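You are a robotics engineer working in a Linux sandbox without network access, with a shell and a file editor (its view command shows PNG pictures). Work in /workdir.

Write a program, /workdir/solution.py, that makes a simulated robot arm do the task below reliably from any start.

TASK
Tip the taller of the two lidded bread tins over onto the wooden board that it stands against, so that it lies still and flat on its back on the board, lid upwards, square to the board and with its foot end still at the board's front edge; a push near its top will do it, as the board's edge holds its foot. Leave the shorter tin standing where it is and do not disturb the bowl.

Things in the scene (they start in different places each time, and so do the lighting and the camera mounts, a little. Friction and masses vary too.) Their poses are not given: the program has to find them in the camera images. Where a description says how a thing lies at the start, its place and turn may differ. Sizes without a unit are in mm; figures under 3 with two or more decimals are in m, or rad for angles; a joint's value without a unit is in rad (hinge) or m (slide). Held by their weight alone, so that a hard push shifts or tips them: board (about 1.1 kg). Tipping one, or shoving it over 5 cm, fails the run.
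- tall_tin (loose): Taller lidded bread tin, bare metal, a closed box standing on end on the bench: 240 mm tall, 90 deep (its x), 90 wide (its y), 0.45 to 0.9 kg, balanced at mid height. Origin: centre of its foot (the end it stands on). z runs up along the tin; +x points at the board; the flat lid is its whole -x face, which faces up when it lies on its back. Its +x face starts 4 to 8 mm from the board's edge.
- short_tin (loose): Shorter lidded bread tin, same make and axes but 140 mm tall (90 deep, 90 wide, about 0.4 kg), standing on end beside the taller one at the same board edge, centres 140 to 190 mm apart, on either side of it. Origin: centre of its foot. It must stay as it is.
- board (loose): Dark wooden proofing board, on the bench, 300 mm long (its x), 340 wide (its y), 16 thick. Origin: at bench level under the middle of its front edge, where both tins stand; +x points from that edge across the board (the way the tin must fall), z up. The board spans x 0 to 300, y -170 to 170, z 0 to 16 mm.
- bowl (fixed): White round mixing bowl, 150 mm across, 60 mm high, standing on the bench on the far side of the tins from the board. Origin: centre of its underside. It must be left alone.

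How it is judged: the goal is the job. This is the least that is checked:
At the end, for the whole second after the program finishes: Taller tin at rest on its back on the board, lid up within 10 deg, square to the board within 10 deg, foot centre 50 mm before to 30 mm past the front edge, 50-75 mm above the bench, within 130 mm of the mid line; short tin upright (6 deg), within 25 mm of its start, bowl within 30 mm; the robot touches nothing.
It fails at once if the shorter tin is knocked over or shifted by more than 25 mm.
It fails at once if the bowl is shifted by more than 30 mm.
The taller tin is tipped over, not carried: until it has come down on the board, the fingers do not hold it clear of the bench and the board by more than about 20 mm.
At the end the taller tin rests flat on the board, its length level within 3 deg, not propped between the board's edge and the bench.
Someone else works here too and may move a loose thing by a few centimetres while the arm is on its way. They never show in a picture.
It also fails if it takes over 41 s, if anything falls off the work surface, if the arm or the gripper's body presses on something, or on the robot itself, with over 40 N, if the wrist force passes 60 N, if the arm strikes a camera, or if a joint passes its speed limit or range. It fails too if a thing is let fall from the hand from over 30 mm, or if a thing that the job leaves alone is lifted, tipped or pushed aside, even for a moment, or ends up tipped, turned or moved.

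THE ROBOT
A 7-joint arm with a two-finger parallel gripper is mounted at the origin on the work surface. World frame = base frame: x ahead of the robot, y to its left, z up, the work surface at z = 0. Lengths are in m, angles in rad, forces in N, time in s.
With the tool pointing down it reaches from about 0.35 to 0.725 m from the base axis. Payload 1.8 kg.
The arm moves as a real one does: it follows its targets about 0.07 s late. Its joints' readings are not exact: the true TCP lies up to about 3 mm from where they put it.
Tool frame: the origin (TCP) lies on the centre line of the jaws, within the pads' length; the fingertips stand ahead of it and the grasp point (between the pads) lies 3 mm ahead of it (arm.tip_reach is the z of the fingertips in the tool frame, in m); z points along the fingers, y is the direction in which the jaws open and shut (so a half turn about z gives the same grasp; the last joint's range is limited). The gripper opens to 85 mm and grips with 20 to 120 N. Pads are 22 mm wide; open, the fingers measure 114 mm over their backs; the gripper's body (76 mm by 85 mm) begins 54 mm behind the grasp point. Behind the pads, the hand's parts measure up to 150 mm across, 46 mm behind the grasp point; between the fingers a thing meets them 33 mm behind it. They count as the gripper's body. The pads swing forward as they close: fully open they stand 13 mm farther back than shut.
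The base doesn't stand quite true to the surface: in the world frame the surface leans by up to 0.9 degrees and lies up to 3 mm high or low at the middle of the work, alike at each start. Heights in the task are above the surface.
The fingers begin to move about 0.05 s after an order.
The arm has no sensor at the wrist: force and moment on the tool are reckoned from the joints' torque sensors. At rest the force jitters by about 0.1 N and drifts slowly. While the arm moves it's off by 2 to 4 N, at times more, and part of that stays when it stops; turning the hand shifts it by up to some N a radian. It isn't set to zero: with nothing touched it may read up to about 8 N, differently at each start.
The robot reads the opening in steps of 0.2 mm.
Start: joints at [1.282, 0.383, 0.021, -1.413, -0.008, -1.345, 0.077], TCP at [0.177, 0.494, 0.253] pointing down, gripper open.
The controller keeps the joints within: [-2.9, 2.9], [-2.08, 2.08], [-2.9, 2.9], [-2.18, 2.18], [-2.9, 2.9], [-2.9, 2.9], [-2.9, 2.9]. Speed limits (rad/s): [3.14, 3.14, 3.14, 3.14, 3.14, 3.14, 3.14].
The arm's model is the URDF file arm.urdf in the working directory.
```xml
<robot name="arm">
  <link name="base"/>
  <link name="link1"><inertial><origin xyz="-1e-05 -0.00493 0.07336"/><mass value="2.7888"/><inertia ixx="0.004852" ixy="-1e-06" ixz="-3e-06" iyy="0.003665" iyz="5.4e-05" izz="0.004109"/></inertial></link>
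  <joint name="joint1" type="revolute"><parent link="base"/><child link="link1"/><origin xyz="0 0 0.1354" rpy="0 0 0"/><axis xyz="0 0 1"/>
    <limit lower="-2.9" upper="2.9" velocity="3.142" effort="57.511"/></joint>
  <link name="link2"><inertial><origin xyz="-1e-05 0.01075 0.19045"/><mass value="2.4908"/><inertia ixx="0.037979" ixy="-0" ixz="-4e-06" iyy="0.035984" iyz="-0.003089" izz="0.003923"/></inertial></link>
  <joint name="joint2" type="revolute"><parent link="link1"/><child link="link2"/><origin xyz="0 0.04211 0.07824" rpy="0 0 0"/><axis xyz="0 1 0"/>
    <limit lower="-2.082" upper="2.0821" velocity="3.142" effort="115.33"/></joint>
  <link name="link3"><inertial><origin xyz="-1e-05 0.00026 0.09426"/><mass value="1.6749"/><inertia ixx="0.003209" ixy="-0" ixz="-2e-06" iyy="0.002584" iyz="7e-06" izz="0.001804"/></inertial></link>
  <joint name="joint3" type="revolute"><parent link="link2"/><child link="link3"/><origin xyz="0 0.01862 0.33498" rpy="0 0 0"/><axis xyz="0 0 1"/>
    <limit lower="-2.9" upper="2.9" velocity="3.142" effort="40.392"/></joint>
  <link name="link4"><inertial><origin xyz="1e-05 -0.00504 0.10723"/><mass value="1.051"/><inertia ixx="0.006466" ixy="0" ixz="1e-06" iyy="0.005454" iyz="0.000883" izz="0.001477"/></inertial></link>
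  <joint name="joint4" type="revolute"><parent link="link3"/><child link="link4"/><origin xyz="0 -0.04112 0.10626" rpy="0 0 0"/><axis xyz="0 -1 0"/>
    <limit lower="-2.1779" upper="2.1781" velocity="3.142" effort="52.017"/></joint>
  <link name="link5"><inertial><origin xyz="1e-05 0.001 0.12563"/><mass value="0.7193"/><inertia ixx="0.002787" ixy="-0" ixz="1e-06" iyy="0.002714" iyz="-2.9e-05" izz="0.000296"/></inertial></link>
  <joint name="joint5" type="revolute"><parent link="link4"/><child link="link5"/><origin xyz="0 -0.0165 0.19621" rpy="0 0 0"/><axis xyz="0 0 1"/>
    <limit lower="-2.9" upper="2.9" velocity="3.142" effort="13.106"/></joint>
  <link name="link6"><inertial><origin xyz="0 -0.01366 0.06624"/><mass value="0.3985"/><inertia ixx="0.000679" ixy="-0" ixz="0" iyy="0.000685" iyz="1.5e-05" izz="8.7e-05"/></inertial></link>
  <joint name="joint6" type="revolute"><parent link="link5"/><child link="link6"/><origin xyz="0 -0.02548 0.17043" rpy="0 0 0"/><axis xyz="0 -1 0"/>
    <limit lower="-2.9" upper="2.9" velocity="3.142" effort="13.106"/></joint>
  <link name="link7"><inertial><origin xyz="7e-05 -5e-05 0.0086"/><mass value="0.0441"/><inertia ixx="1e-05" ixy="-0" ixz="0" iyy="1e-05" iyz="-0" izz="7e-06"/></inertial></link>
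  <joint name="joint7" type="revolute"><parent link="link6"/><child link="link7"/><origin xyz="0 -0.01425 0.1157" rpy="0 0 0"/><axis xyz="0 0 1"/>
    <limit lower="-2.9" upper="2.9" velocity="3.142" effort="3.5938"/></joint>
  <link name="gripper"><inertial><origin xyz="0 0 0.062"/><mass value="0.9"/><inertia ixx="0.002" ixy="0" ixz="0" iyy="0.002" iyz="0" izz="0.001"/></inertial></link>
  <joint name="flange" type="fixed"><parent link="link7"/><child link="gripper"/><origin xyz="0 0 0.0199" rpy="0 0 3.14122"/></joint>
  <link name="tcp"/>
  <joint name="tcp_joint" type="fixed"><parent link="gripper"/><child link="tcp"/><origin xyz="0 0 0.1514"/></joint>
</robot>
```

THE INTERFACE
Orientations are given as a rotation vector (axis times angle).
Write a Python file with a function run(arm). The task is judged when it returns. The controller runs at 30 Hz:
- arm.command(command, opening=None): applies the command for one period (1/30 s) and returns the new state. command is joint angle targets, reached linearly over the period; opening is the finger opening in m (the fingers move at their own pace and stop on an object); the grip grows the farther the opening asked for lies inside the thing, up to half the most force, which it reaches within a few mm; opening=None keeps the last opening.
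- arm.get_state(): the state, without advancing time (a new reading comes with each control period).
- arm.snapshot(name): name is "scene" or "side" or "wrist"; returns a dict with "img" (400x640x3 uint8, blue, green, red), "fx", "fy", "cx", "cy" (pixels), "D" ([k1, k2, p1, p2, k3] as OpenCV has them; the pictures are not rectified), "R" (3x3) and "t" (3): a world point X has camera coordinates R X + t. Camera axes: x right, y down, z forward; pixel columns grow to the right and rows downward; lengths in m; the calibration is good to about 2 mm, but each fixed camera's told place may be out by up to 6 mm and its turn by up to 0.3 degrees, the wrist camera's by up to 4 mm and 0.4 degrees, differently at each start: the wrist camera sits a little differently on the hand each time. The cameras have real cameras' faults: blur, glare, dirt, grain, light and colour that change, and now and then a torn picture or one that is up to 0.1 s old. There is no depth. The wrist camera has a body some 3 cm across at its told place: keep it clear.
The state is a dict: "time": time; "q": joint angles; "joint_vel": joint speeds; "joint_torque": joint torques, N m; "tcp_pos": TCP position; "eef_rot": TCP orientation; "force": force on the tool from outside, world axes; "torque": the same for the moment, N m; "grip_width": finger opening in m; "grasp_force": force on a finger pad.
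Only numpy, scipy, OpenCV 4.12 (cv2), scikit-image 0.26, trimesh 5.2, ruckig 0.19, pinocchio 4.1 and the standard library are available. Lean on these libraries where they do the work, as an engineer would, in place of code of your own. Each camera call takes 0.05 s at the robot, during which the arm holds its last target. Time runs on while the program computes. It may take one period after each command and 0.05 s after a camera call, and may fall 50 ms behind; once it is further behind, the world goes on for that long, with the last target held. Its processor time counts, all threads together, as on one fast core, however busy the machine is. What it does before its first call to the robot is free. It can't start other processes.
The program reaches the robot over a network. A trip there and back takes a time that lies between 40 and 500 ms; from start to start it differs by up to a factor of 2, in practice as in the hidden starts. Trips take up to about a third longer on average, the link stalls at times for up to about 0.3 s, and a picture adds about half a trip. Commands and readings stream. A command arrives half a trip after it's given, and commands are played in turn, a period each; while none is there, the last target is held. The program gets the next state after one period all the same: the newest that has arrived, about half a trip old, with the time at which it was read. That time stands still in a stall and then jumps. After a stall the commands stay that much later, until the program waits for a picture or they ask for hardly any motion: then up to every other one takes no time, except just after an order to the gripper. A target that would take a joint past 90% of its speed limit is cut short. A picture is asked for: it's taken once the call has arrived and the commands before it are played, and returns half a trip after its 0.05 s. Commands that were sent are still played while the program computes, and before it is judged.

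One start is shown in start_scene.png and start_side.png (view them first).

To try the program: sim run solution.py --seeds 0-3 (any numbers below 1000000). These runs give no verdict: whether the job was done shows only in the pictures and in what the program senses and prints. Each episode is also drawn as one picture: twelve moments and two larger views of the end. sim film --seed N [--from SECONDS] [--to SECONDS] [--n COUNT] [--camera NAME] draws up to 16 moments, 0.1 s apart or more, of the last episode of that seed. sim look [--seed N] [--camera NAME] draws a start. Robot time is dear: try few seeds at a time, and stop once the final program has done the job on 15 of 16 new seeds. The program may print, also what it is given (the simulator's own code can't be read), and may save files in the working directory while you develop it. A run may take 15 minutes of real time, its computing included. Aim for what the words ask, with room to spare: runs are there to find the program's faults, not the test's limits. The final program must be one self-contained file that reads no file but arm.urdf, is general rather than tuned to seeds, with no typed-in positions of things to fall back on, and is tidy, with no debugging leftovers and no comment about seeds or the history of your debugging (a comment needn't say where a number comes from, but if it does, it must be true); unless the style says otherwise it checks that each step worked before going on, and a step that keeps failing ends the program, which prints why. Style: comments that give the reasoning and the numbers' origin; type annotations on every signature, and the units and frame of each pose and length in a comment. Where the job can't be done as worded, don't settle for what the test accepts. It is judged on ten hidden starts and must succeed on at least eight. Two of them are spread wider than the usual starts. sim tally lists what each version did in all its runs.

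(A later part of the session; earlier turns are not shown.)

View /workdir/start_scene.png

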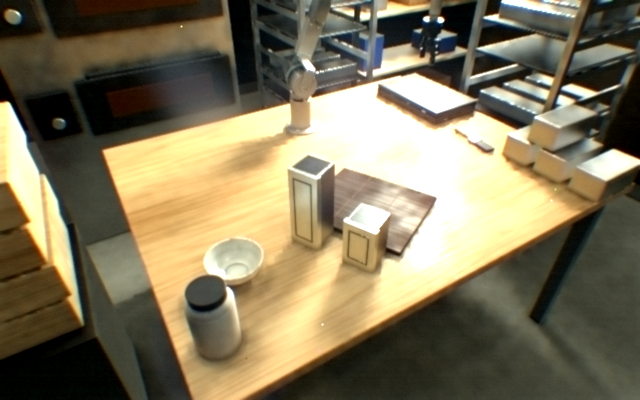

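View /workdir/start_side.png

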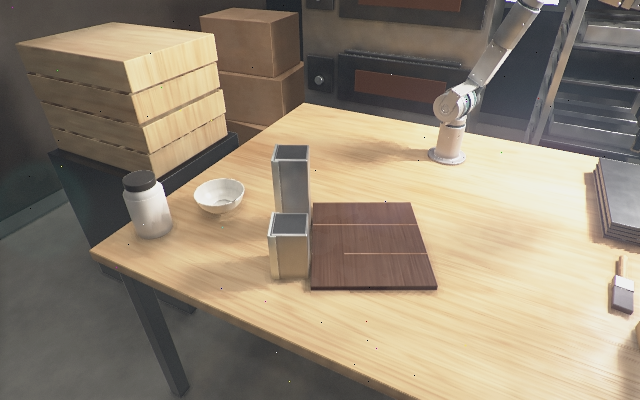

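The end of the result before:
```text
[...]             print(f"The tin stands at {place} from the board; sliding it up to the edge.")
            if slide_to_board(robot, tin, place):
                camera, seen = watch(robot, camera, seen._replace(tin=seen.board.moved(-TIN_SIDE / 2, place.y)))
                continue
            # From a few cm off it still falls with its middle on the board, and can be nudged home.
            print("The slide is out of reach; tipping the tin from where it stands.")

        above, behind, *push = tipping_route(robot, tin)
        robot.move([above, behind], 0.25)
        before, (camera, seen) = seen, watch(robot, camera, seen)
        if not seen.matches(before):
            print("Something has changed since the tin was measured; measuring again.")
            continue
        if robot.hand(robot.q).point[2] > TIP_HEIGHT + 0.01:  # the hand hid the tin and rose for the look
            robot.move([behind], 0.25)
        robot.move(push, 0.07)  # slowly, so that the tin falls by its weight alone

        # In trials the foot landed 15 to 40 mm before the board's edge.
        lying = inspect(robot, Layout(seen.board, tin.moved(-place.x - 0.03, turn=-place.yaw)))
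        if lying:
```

```bash
cd /workdir; sim run solution.py --seeds 100-107 | grep -v printed:
```

```text
seed 100: ran (16.89 s, 0.32 s of it while the program computed)
  peaks (forces smoothed over 0.04 s; joint_speed as a share of its limit): {'wrist_N': 4.93, 'joint_speed': 0.54}
    The tin lies at (-32 mm, -83 mm, 1.0 deg) from the board; nudging it.
    Done: the tin lies lid up with its foot at (-2 mm, -83 mm, -0.3 deg) in the board's frame.
seed 101: ran (17.5 s, 0.32 s of it while the program computed)
  peaks (forces smoothed over 0.04 s; joint_speed as a share of its limit): {'wrist_N': 2.7, 'joint_speed': 0.47}
    The tin lies at (-31 mm, 76 mm, 0.0 deg) from the board; nudging it.
    Done: the tin lies lid up with its foot at (-3 mm, 76 mm, 0.0 deg) in the board's frame.
seed 102: ran (16.32 s, 0.33 s of it while the program computed)
  peaks (forces smoothed over 0.04 s; joint_speed as a share of its limit): {'wrist_N': 2.85, 'joint_speed': 0.46}
    The tin lies at (-36 mm, 77 mm, 0.0 deg) from the board; nudging it.
    Done: the tin lies lid up with its foot at (3 mm, 79 mm, 0.0 deg) in the board's frame.
seed 103: ran (18.28 s, 0.32 s of it while the program computed)
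  peaks (forces smoothed over 0.04 s; joint_speed as a share of its limit): {'wrist_N': 4.91, 'joint_speed': 0.45}
    The tin lies at (-37 mm, -95 mm, 0.6 deg) from the board; nudging it.
    Done: the tin lies lid up with its foot at (-3 mm, -89 mm, -0.8 deg) in the board's frame.
seed 104: ran (16.73 s, 0.34 s of it while the program computed)
  peaks (forces smoothed over 0.04 s; joint_speed as a share of its limit): {'wrist_N': 3.15, 'joint_speed': 0.45}
    The tin lies at (-34 mm, -75 mm, 0.0 deg) from the board; nudging it.
    Done: the tin lies lid up with its foot at (-2 mm, -77 mm, 0.0 deg) in the board's frame.
seed 105: ran (16.51 s, 0.33 s of it while the program computed)
  peaks (forces smoothed over 0.04 s; joint_speed as a share of its limit): {'wrist_N': 4.78, 'joint_speed': 0.47}
    The tin lies at (-34 mm, 81 mm, -0.6 deg) from the board; nudging it.
    Done: the tin lies lid up with its foot at (0 mm, 80 mm, 0.6 deg) in the board's frame.
seed 106: ran (18.01 s, 0.33 s of it while the program computed)
  peaks (forces smoothed over 0.04 s; joint_speed as a share of its limit): {'wrist_N': 6.61, 'joint_speed': 0.45}
    The tin lies at (-38 mm, -95 mm, 0.0 deg) from the board; nudging it.
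    Done: the tin lies lid up with its foot at (-2 mm, -96 mm, 0.0 deg) in the board's frame.
seed 107: ran (17.2 s, 0.33 s of it while the program computed)
  peaks (forces smoothed over 0.04 s; joint_speed as a share of its limit): {'wrist_N': 8.98, 'joint_speed': 0.48}
    The tin lies at (-32 mm, 94 mm, -0.5 deg) from the board; nudging it.
    Done: the tin lies lid up with its foot at (1 mm, 93 mm, 0.3 deg) in the board's frame.
seed 100 drawn, picture: /workdir/pics/film_42_100.png
seed 101 drawn, picture: /workdir/pics/film_42_101.png
seed 102 drawn, picture: /workdir/pics/film_42_102.png
seed 103 drawn, picture: /workdir/pics/film_42_103.png
seed 104 drawn, picture: /workdir/pics/film_42_104.png
seed 105 drawn, picture: /workdir/pics/film_42_105.png
seed 106 drawn, picture: /workdir/pics/film_42_106.png
seed 107 drawn, picture: /workdir/pics/film_42_107.png
8 run
```

```bash
cd /workdir; sim run solution.py --seeds 108-115 | grep -v -e printed: -e drawn; cat > dev/mont.py <<'E'
import cv2,numpy as np,glob
for name,rng in(('m.png',range(100,108)),('m2.png',range(108,116))):
    T=[]
    for s in rng:
        im=cv2.imread(sorted(glob.glob(f'pics/film_*_{s}.png'))[-1])
        a,b=im[0:225,0:300],im[450:675,900:1200]
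        d=np.clip(cv2.absdiff(cv2.GaussianBlur(a,(0,0),.8),cv2.GaussianBlur(b,(0,0),.8)).astype(int)*4,0,255).astype('u1')
        T.append(np.hstack([np.vstack([a,d]),im[675:,600:]]))
    cv2.imwrite(name,np.vstack([np.hstack(T[i:i+2]) for i in range(0,8,2)]))
E
python3 dev/mont.py
```

View /workdir/m.png

View /workdir/m2.png

```text
seed 108: ran (17.14 s, 0.36 s of it while the program computed)
  peaks (forces smoothed over 0.04 s; joint_speed as a share of its limit): {'wrist_N': 2.65, 'joint_speed': 0.45}
    The tin lies at (-29 mm, 88 mm, -0.8 deg) from the board; nudging it.
    Done: the tin lies lid up with its foot at (-3 mm, 87 mm, -0.5 deg) in the board's frame.
seed 109: ran (17.52 s, 0.33 s of it while the program computed)
  peaks (forces smoothed over 0.04 s; joint_speed as a share of its limit): {'wrist_N': 2.85, 'joint_speed': 0.44}
    The tin lies at (-41 mm, -94 mm, 1.0 deg) from the board; nudging it.
    Done: the tin lies lid up with its foot at (1 mm, -93 mm, -0.3 deg) in the board's frame.
seed 110: ran (17.28 s, 0.34 s of it while the program computed)
  peaks (forces smoothed over 0.04 s; joint_speed as a share of its limit): {'wrist_N': 4.69, 'joint_speed': 0.45}
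    The tin lies at (-37 mm, -73 mm, 0.0 deg) from the board; nudging it.
    Done: the tin lies lid up with its foot at (-2 mm, -75 mm, 0.0 deg) in the board's frame.
seed 111: ran (16.85 s, 0.32 s of it while the program computed)
  peaks (forces smoothed over 0.04 s; joint_speed as a share of its limit): {'wrist_N': 3.26, 'joint_speed': 0.44}
    The tin lies at (-38 mm, -93 mm, 0.4 deg) from the board; nudging it.
    Done: the tin lies lid up with its foot at (-2 mm, -94 mm, 0.4 deg) in the board's frame.
seed 112: ran (17.34 s, 0.33 s of it while the program computed)
  peaks (forces smoothed over 0.04 s; joint_speed as a share of its limit): {'wrist_N': 2.9, 'joint_speed': 0.45}
    The tin lies at (-34 mm, -85 mm, 0.5 deg) from the board; nudging it.
    Done: the tin lies lid up with its foot at (-0 mm, -86 mm, 0.5 deg) in the board's frame.
seed 113: ran (17.88 s, 0.37 s of it while the program computed)
  peaks (forces smoothed over 0.04 s; joint_speed as a share of its limit): {'wrist_N': 9.72, 'joint_speed': 0.56}
    The tin lies at (-40 mm, 92 mm, -0.3 deg) from the board; nudging it.
    Done: the tin lies lid up with its foot at (2 mm, 92 mm, -0.3 deg) in the board's frame.
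seed 114: ran (17.46 s, 0.38 s of it while the program computed)
  peaks (forces smoothed over 0.04 s; joint_speed as a share of its limit): {'wrist_N': 2.94, 'joint_speed': 0.45}
    The tin lies at (-30 mm, -81 mm, 0.5 deg) from the board; nudging it.
    Done: the tin lies lid up with its foot at (1 mm, -80 mm, 0.5 deg) in the board's frame.
seed 115: ran (16.35 s, 0.36 s of it while the program computed)
  peaks (forces smoothed over 0.04 s; joint_speed as a share of its limit): {'wrist_N': 3.32, 'joint_speed': 0.46}
    The tin lies at (-37 mm, 82 mm, -0.4 deg) from the board; nudging it.
    Done: the tin lies lid up with its foot at (3 mm, 81 mm, 0.1 deg) in the board's frame.
8 run
```

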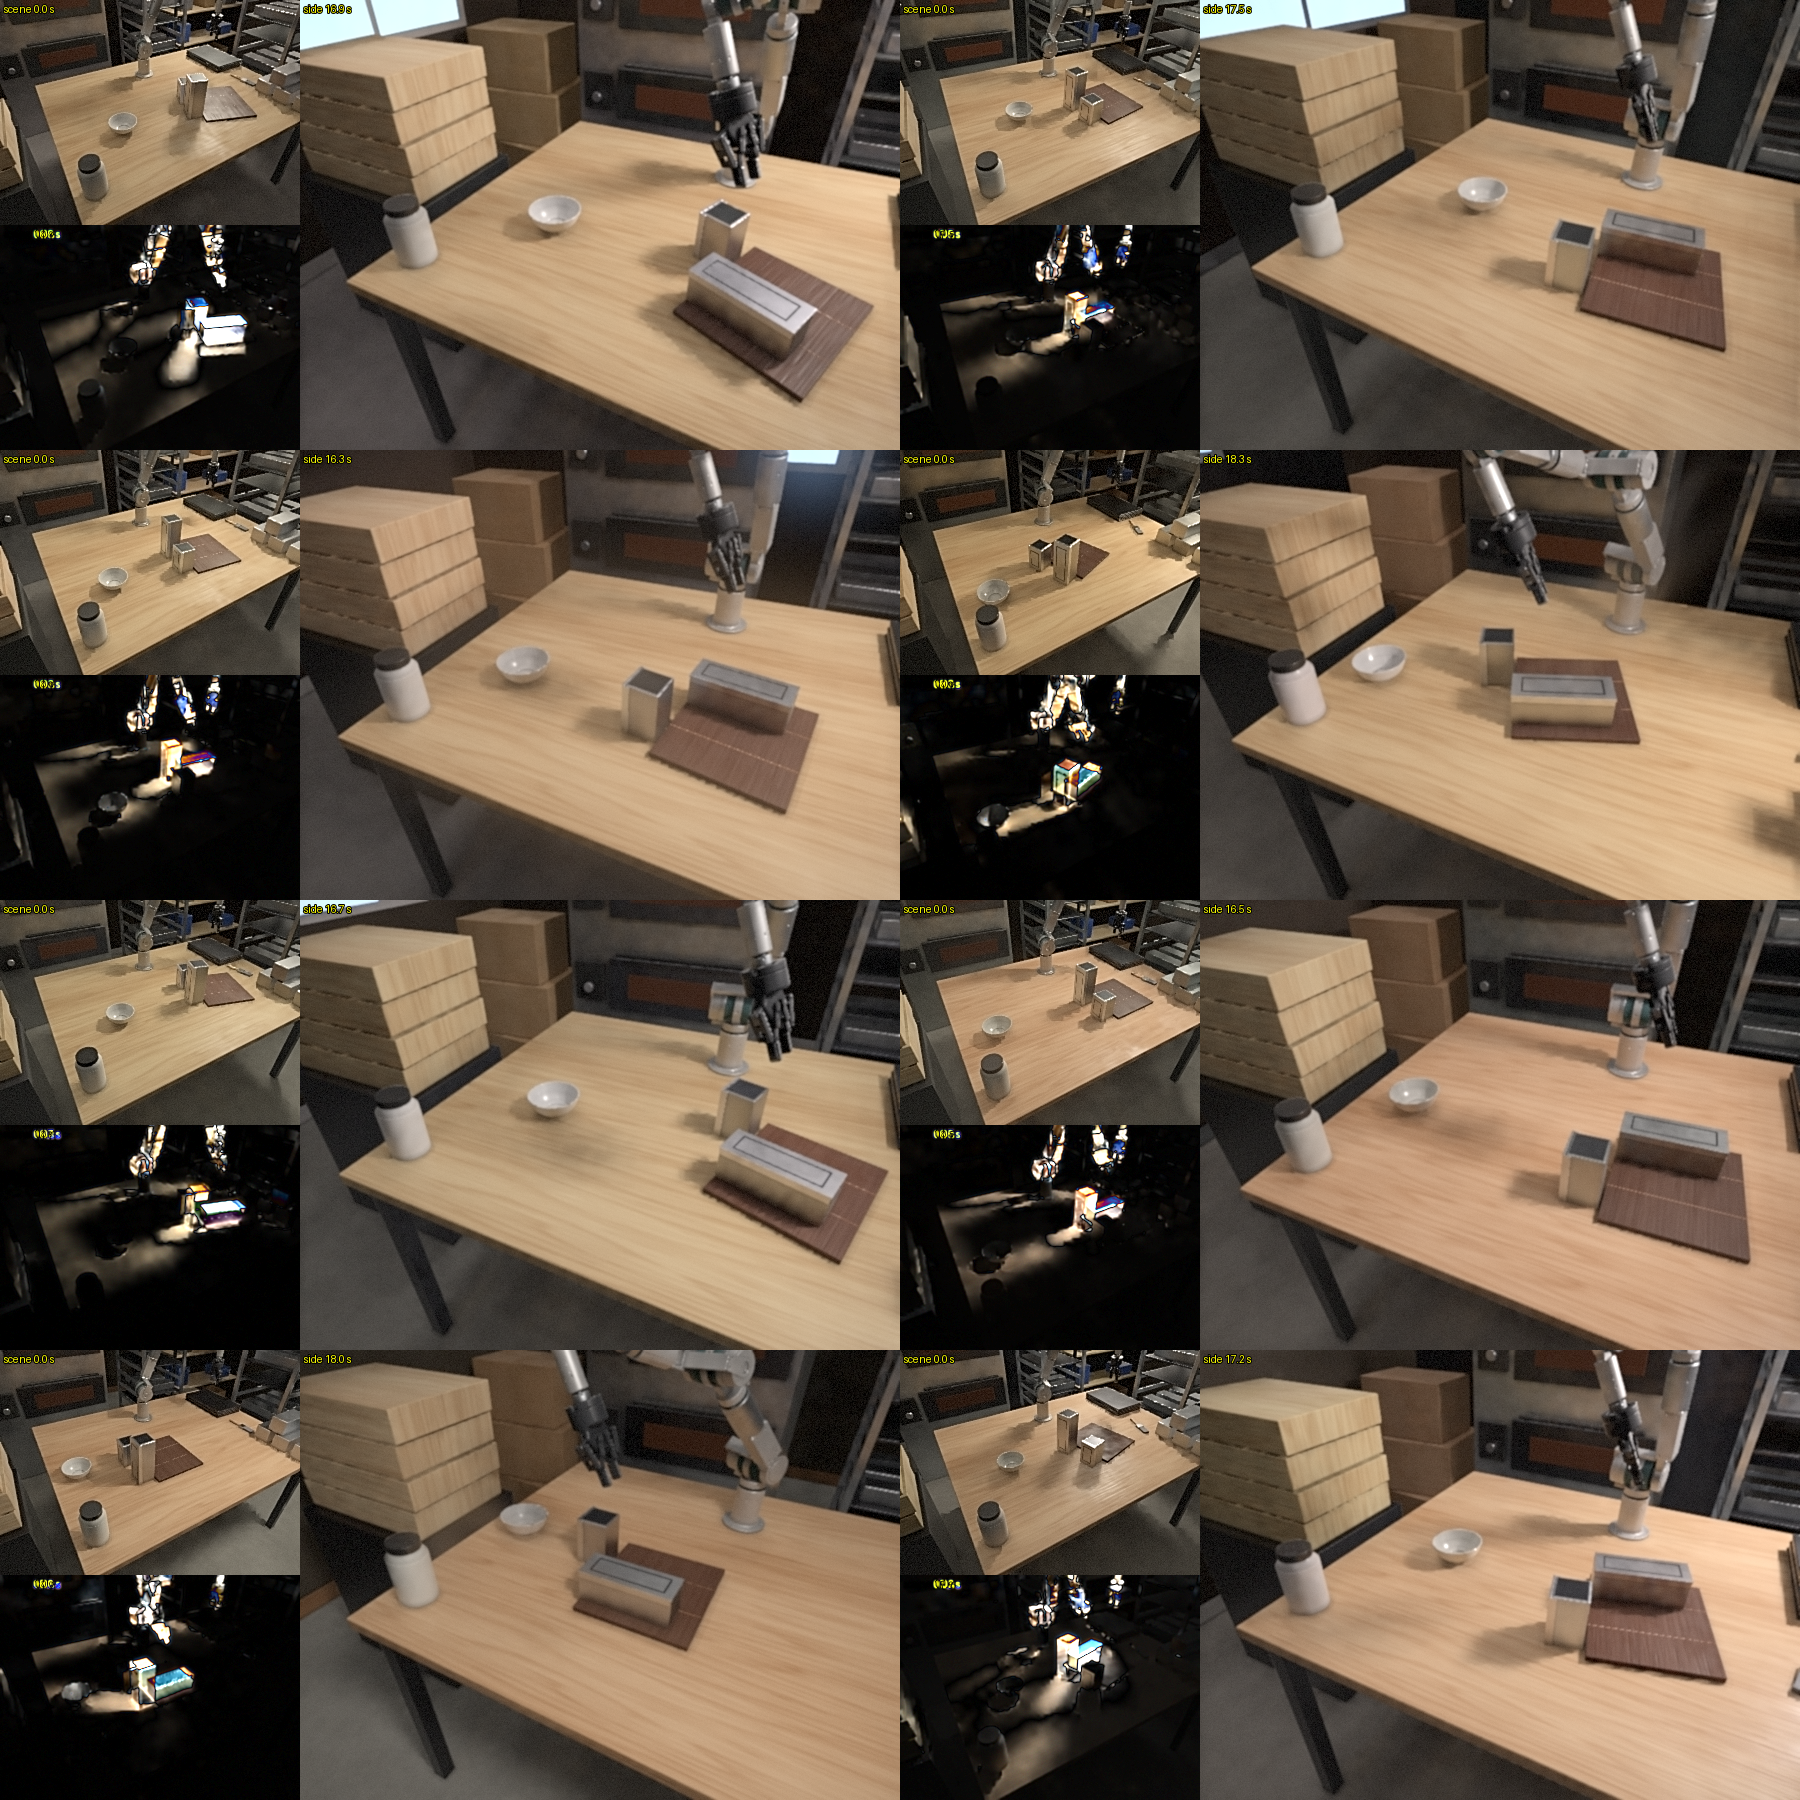

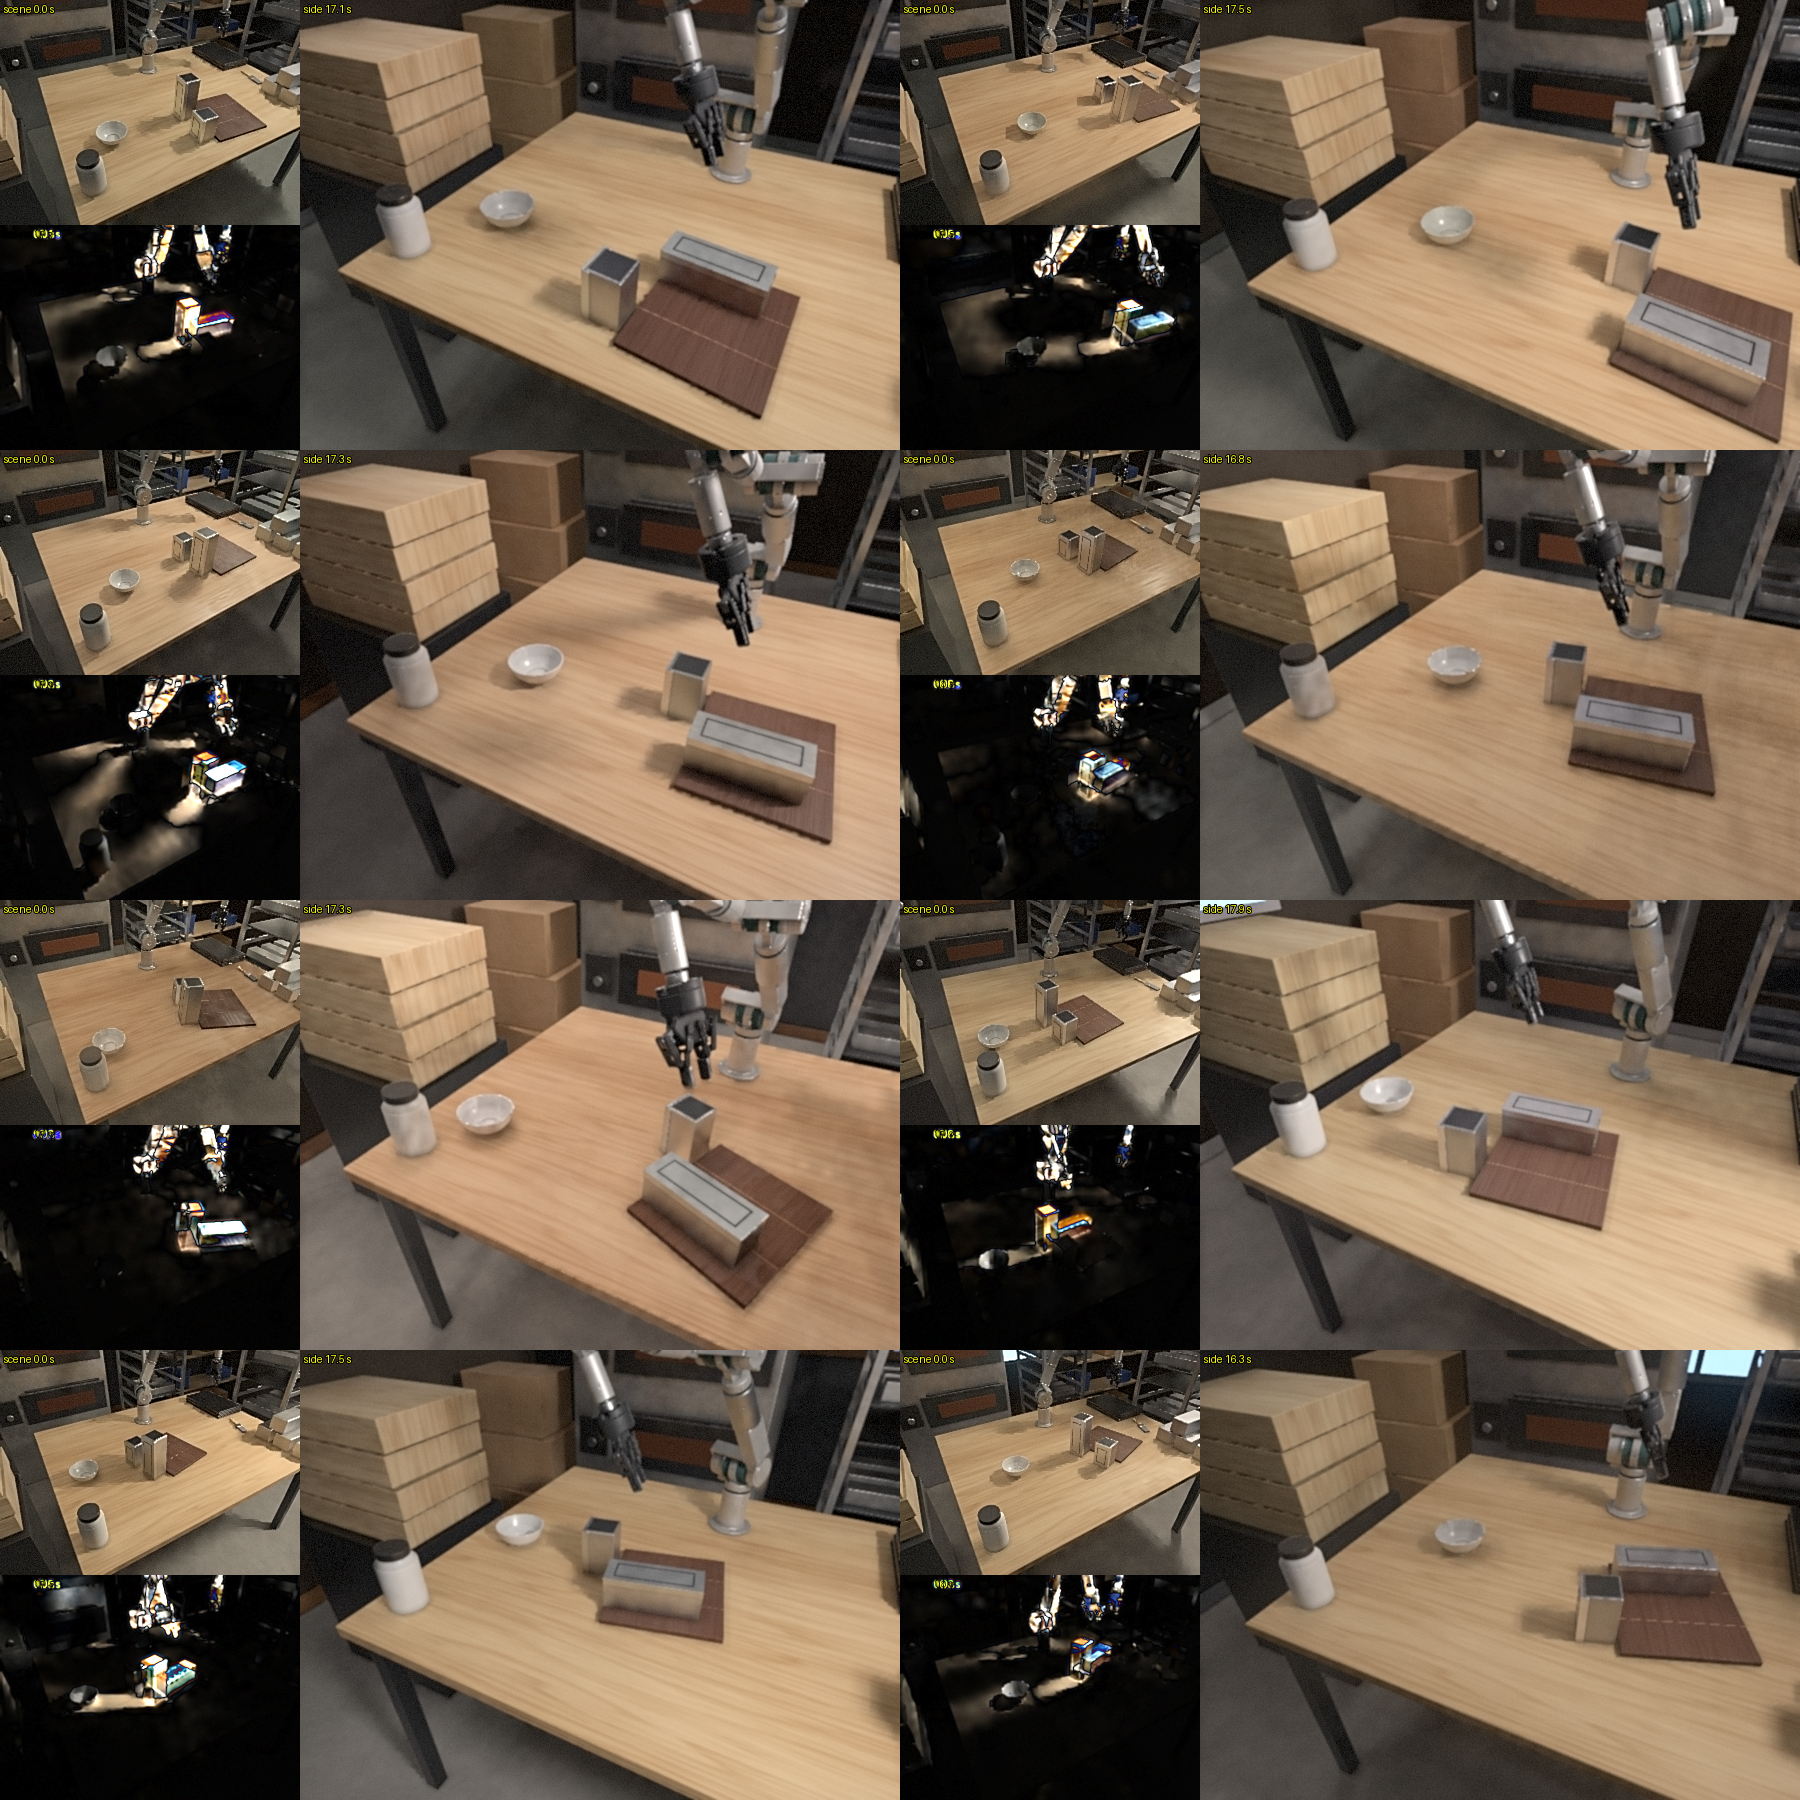

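```bash
cd /workdir; sim tally | tail -20; python3 - <<'E'
import ast
t=ast.parse(open('solution.py').read())
print('unannotated:',[f.name for f in ast.walk(t) if isinstance(f,ast.FunctionDef) and (f.returns is None or any(a.annotation is None and a.arg!='self' for a in f.args.args))])
E
grep -n -i -E 'seed|pickle|open\(|debug' solution.py; wc -l solution.py
```

```text
versions 1-3: 18 runs
version 4, dev/recorded.py: 6 runs, on seeds 8-13; peak wrist force 11 N, highest fall 1 mm, largest shift of a thing to be left alone 0 mm
version 5, dev/recorded.py: 1 runs, on seeds 12; peak wrist force 11 N, highest fall 1 mm, largest shift of a thing to be left alone 0 mm
version 6, dev/inj_away.py: 1 runs, on seeds 10; peak wrist force 5 N, highest fall 0 mm, largest shift of a thing to be left alone 0 mm
version 7, dev/inj_late.py: 1 runs, on seeds 11; peak wrist force 5 N, highest fall 0 mm, largest shift of a thing to be left alone 0 mm
version 8, dev/inj_board.py: 1 runs, on seeds 9; peak wrist force 4 N, highest fall 1 mm, largest shift of a thing to be left alone 0 mm
version 9, dev/inj_skew.py: 1 runs, on seeds 13; peak wrist force 3 N, highest fall 2 mm, largest shift of a thing to be left alone 0 mm
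version 10, dev/inj_scene.py: 1 runs, on seeds 1; peak wrist force 0 N, highest fall 0 mm, largest shift of a thing to be left alone 0 mm
version 11, dev/inj_blind.py: 1 runs, on seeds 2; peak wrist force 7 N, highest fall 1 mm, largest shift of a thing to be left alone 0 mm
version 12, dev/inj_late.py: 1 runs, on seeds 13; peak wrist force 4 N, highest fall 0 mm, largest shift of a thing to be left alone 0 mm
version 13, dev/inj_scene.py: 1 runs, on seeds 1; peak wrist force 4 N, highest fall 0 mm, largest shift of a thing to be left alone 0 mm
version 14, dev/inj_scene.py: 1 runs, on seeds 1; peak wrist force 3 N, highest fall 0 mm, largest shift of a thing to be left alone 0 mm
version 15, solution.py as it stands: 16 runs, on seeds 100-115; peak wrist force 10 N, highest fall 2 mm, largest shift of a thing to be left alone 0 mm
unannotated: []
581 solution.py
```

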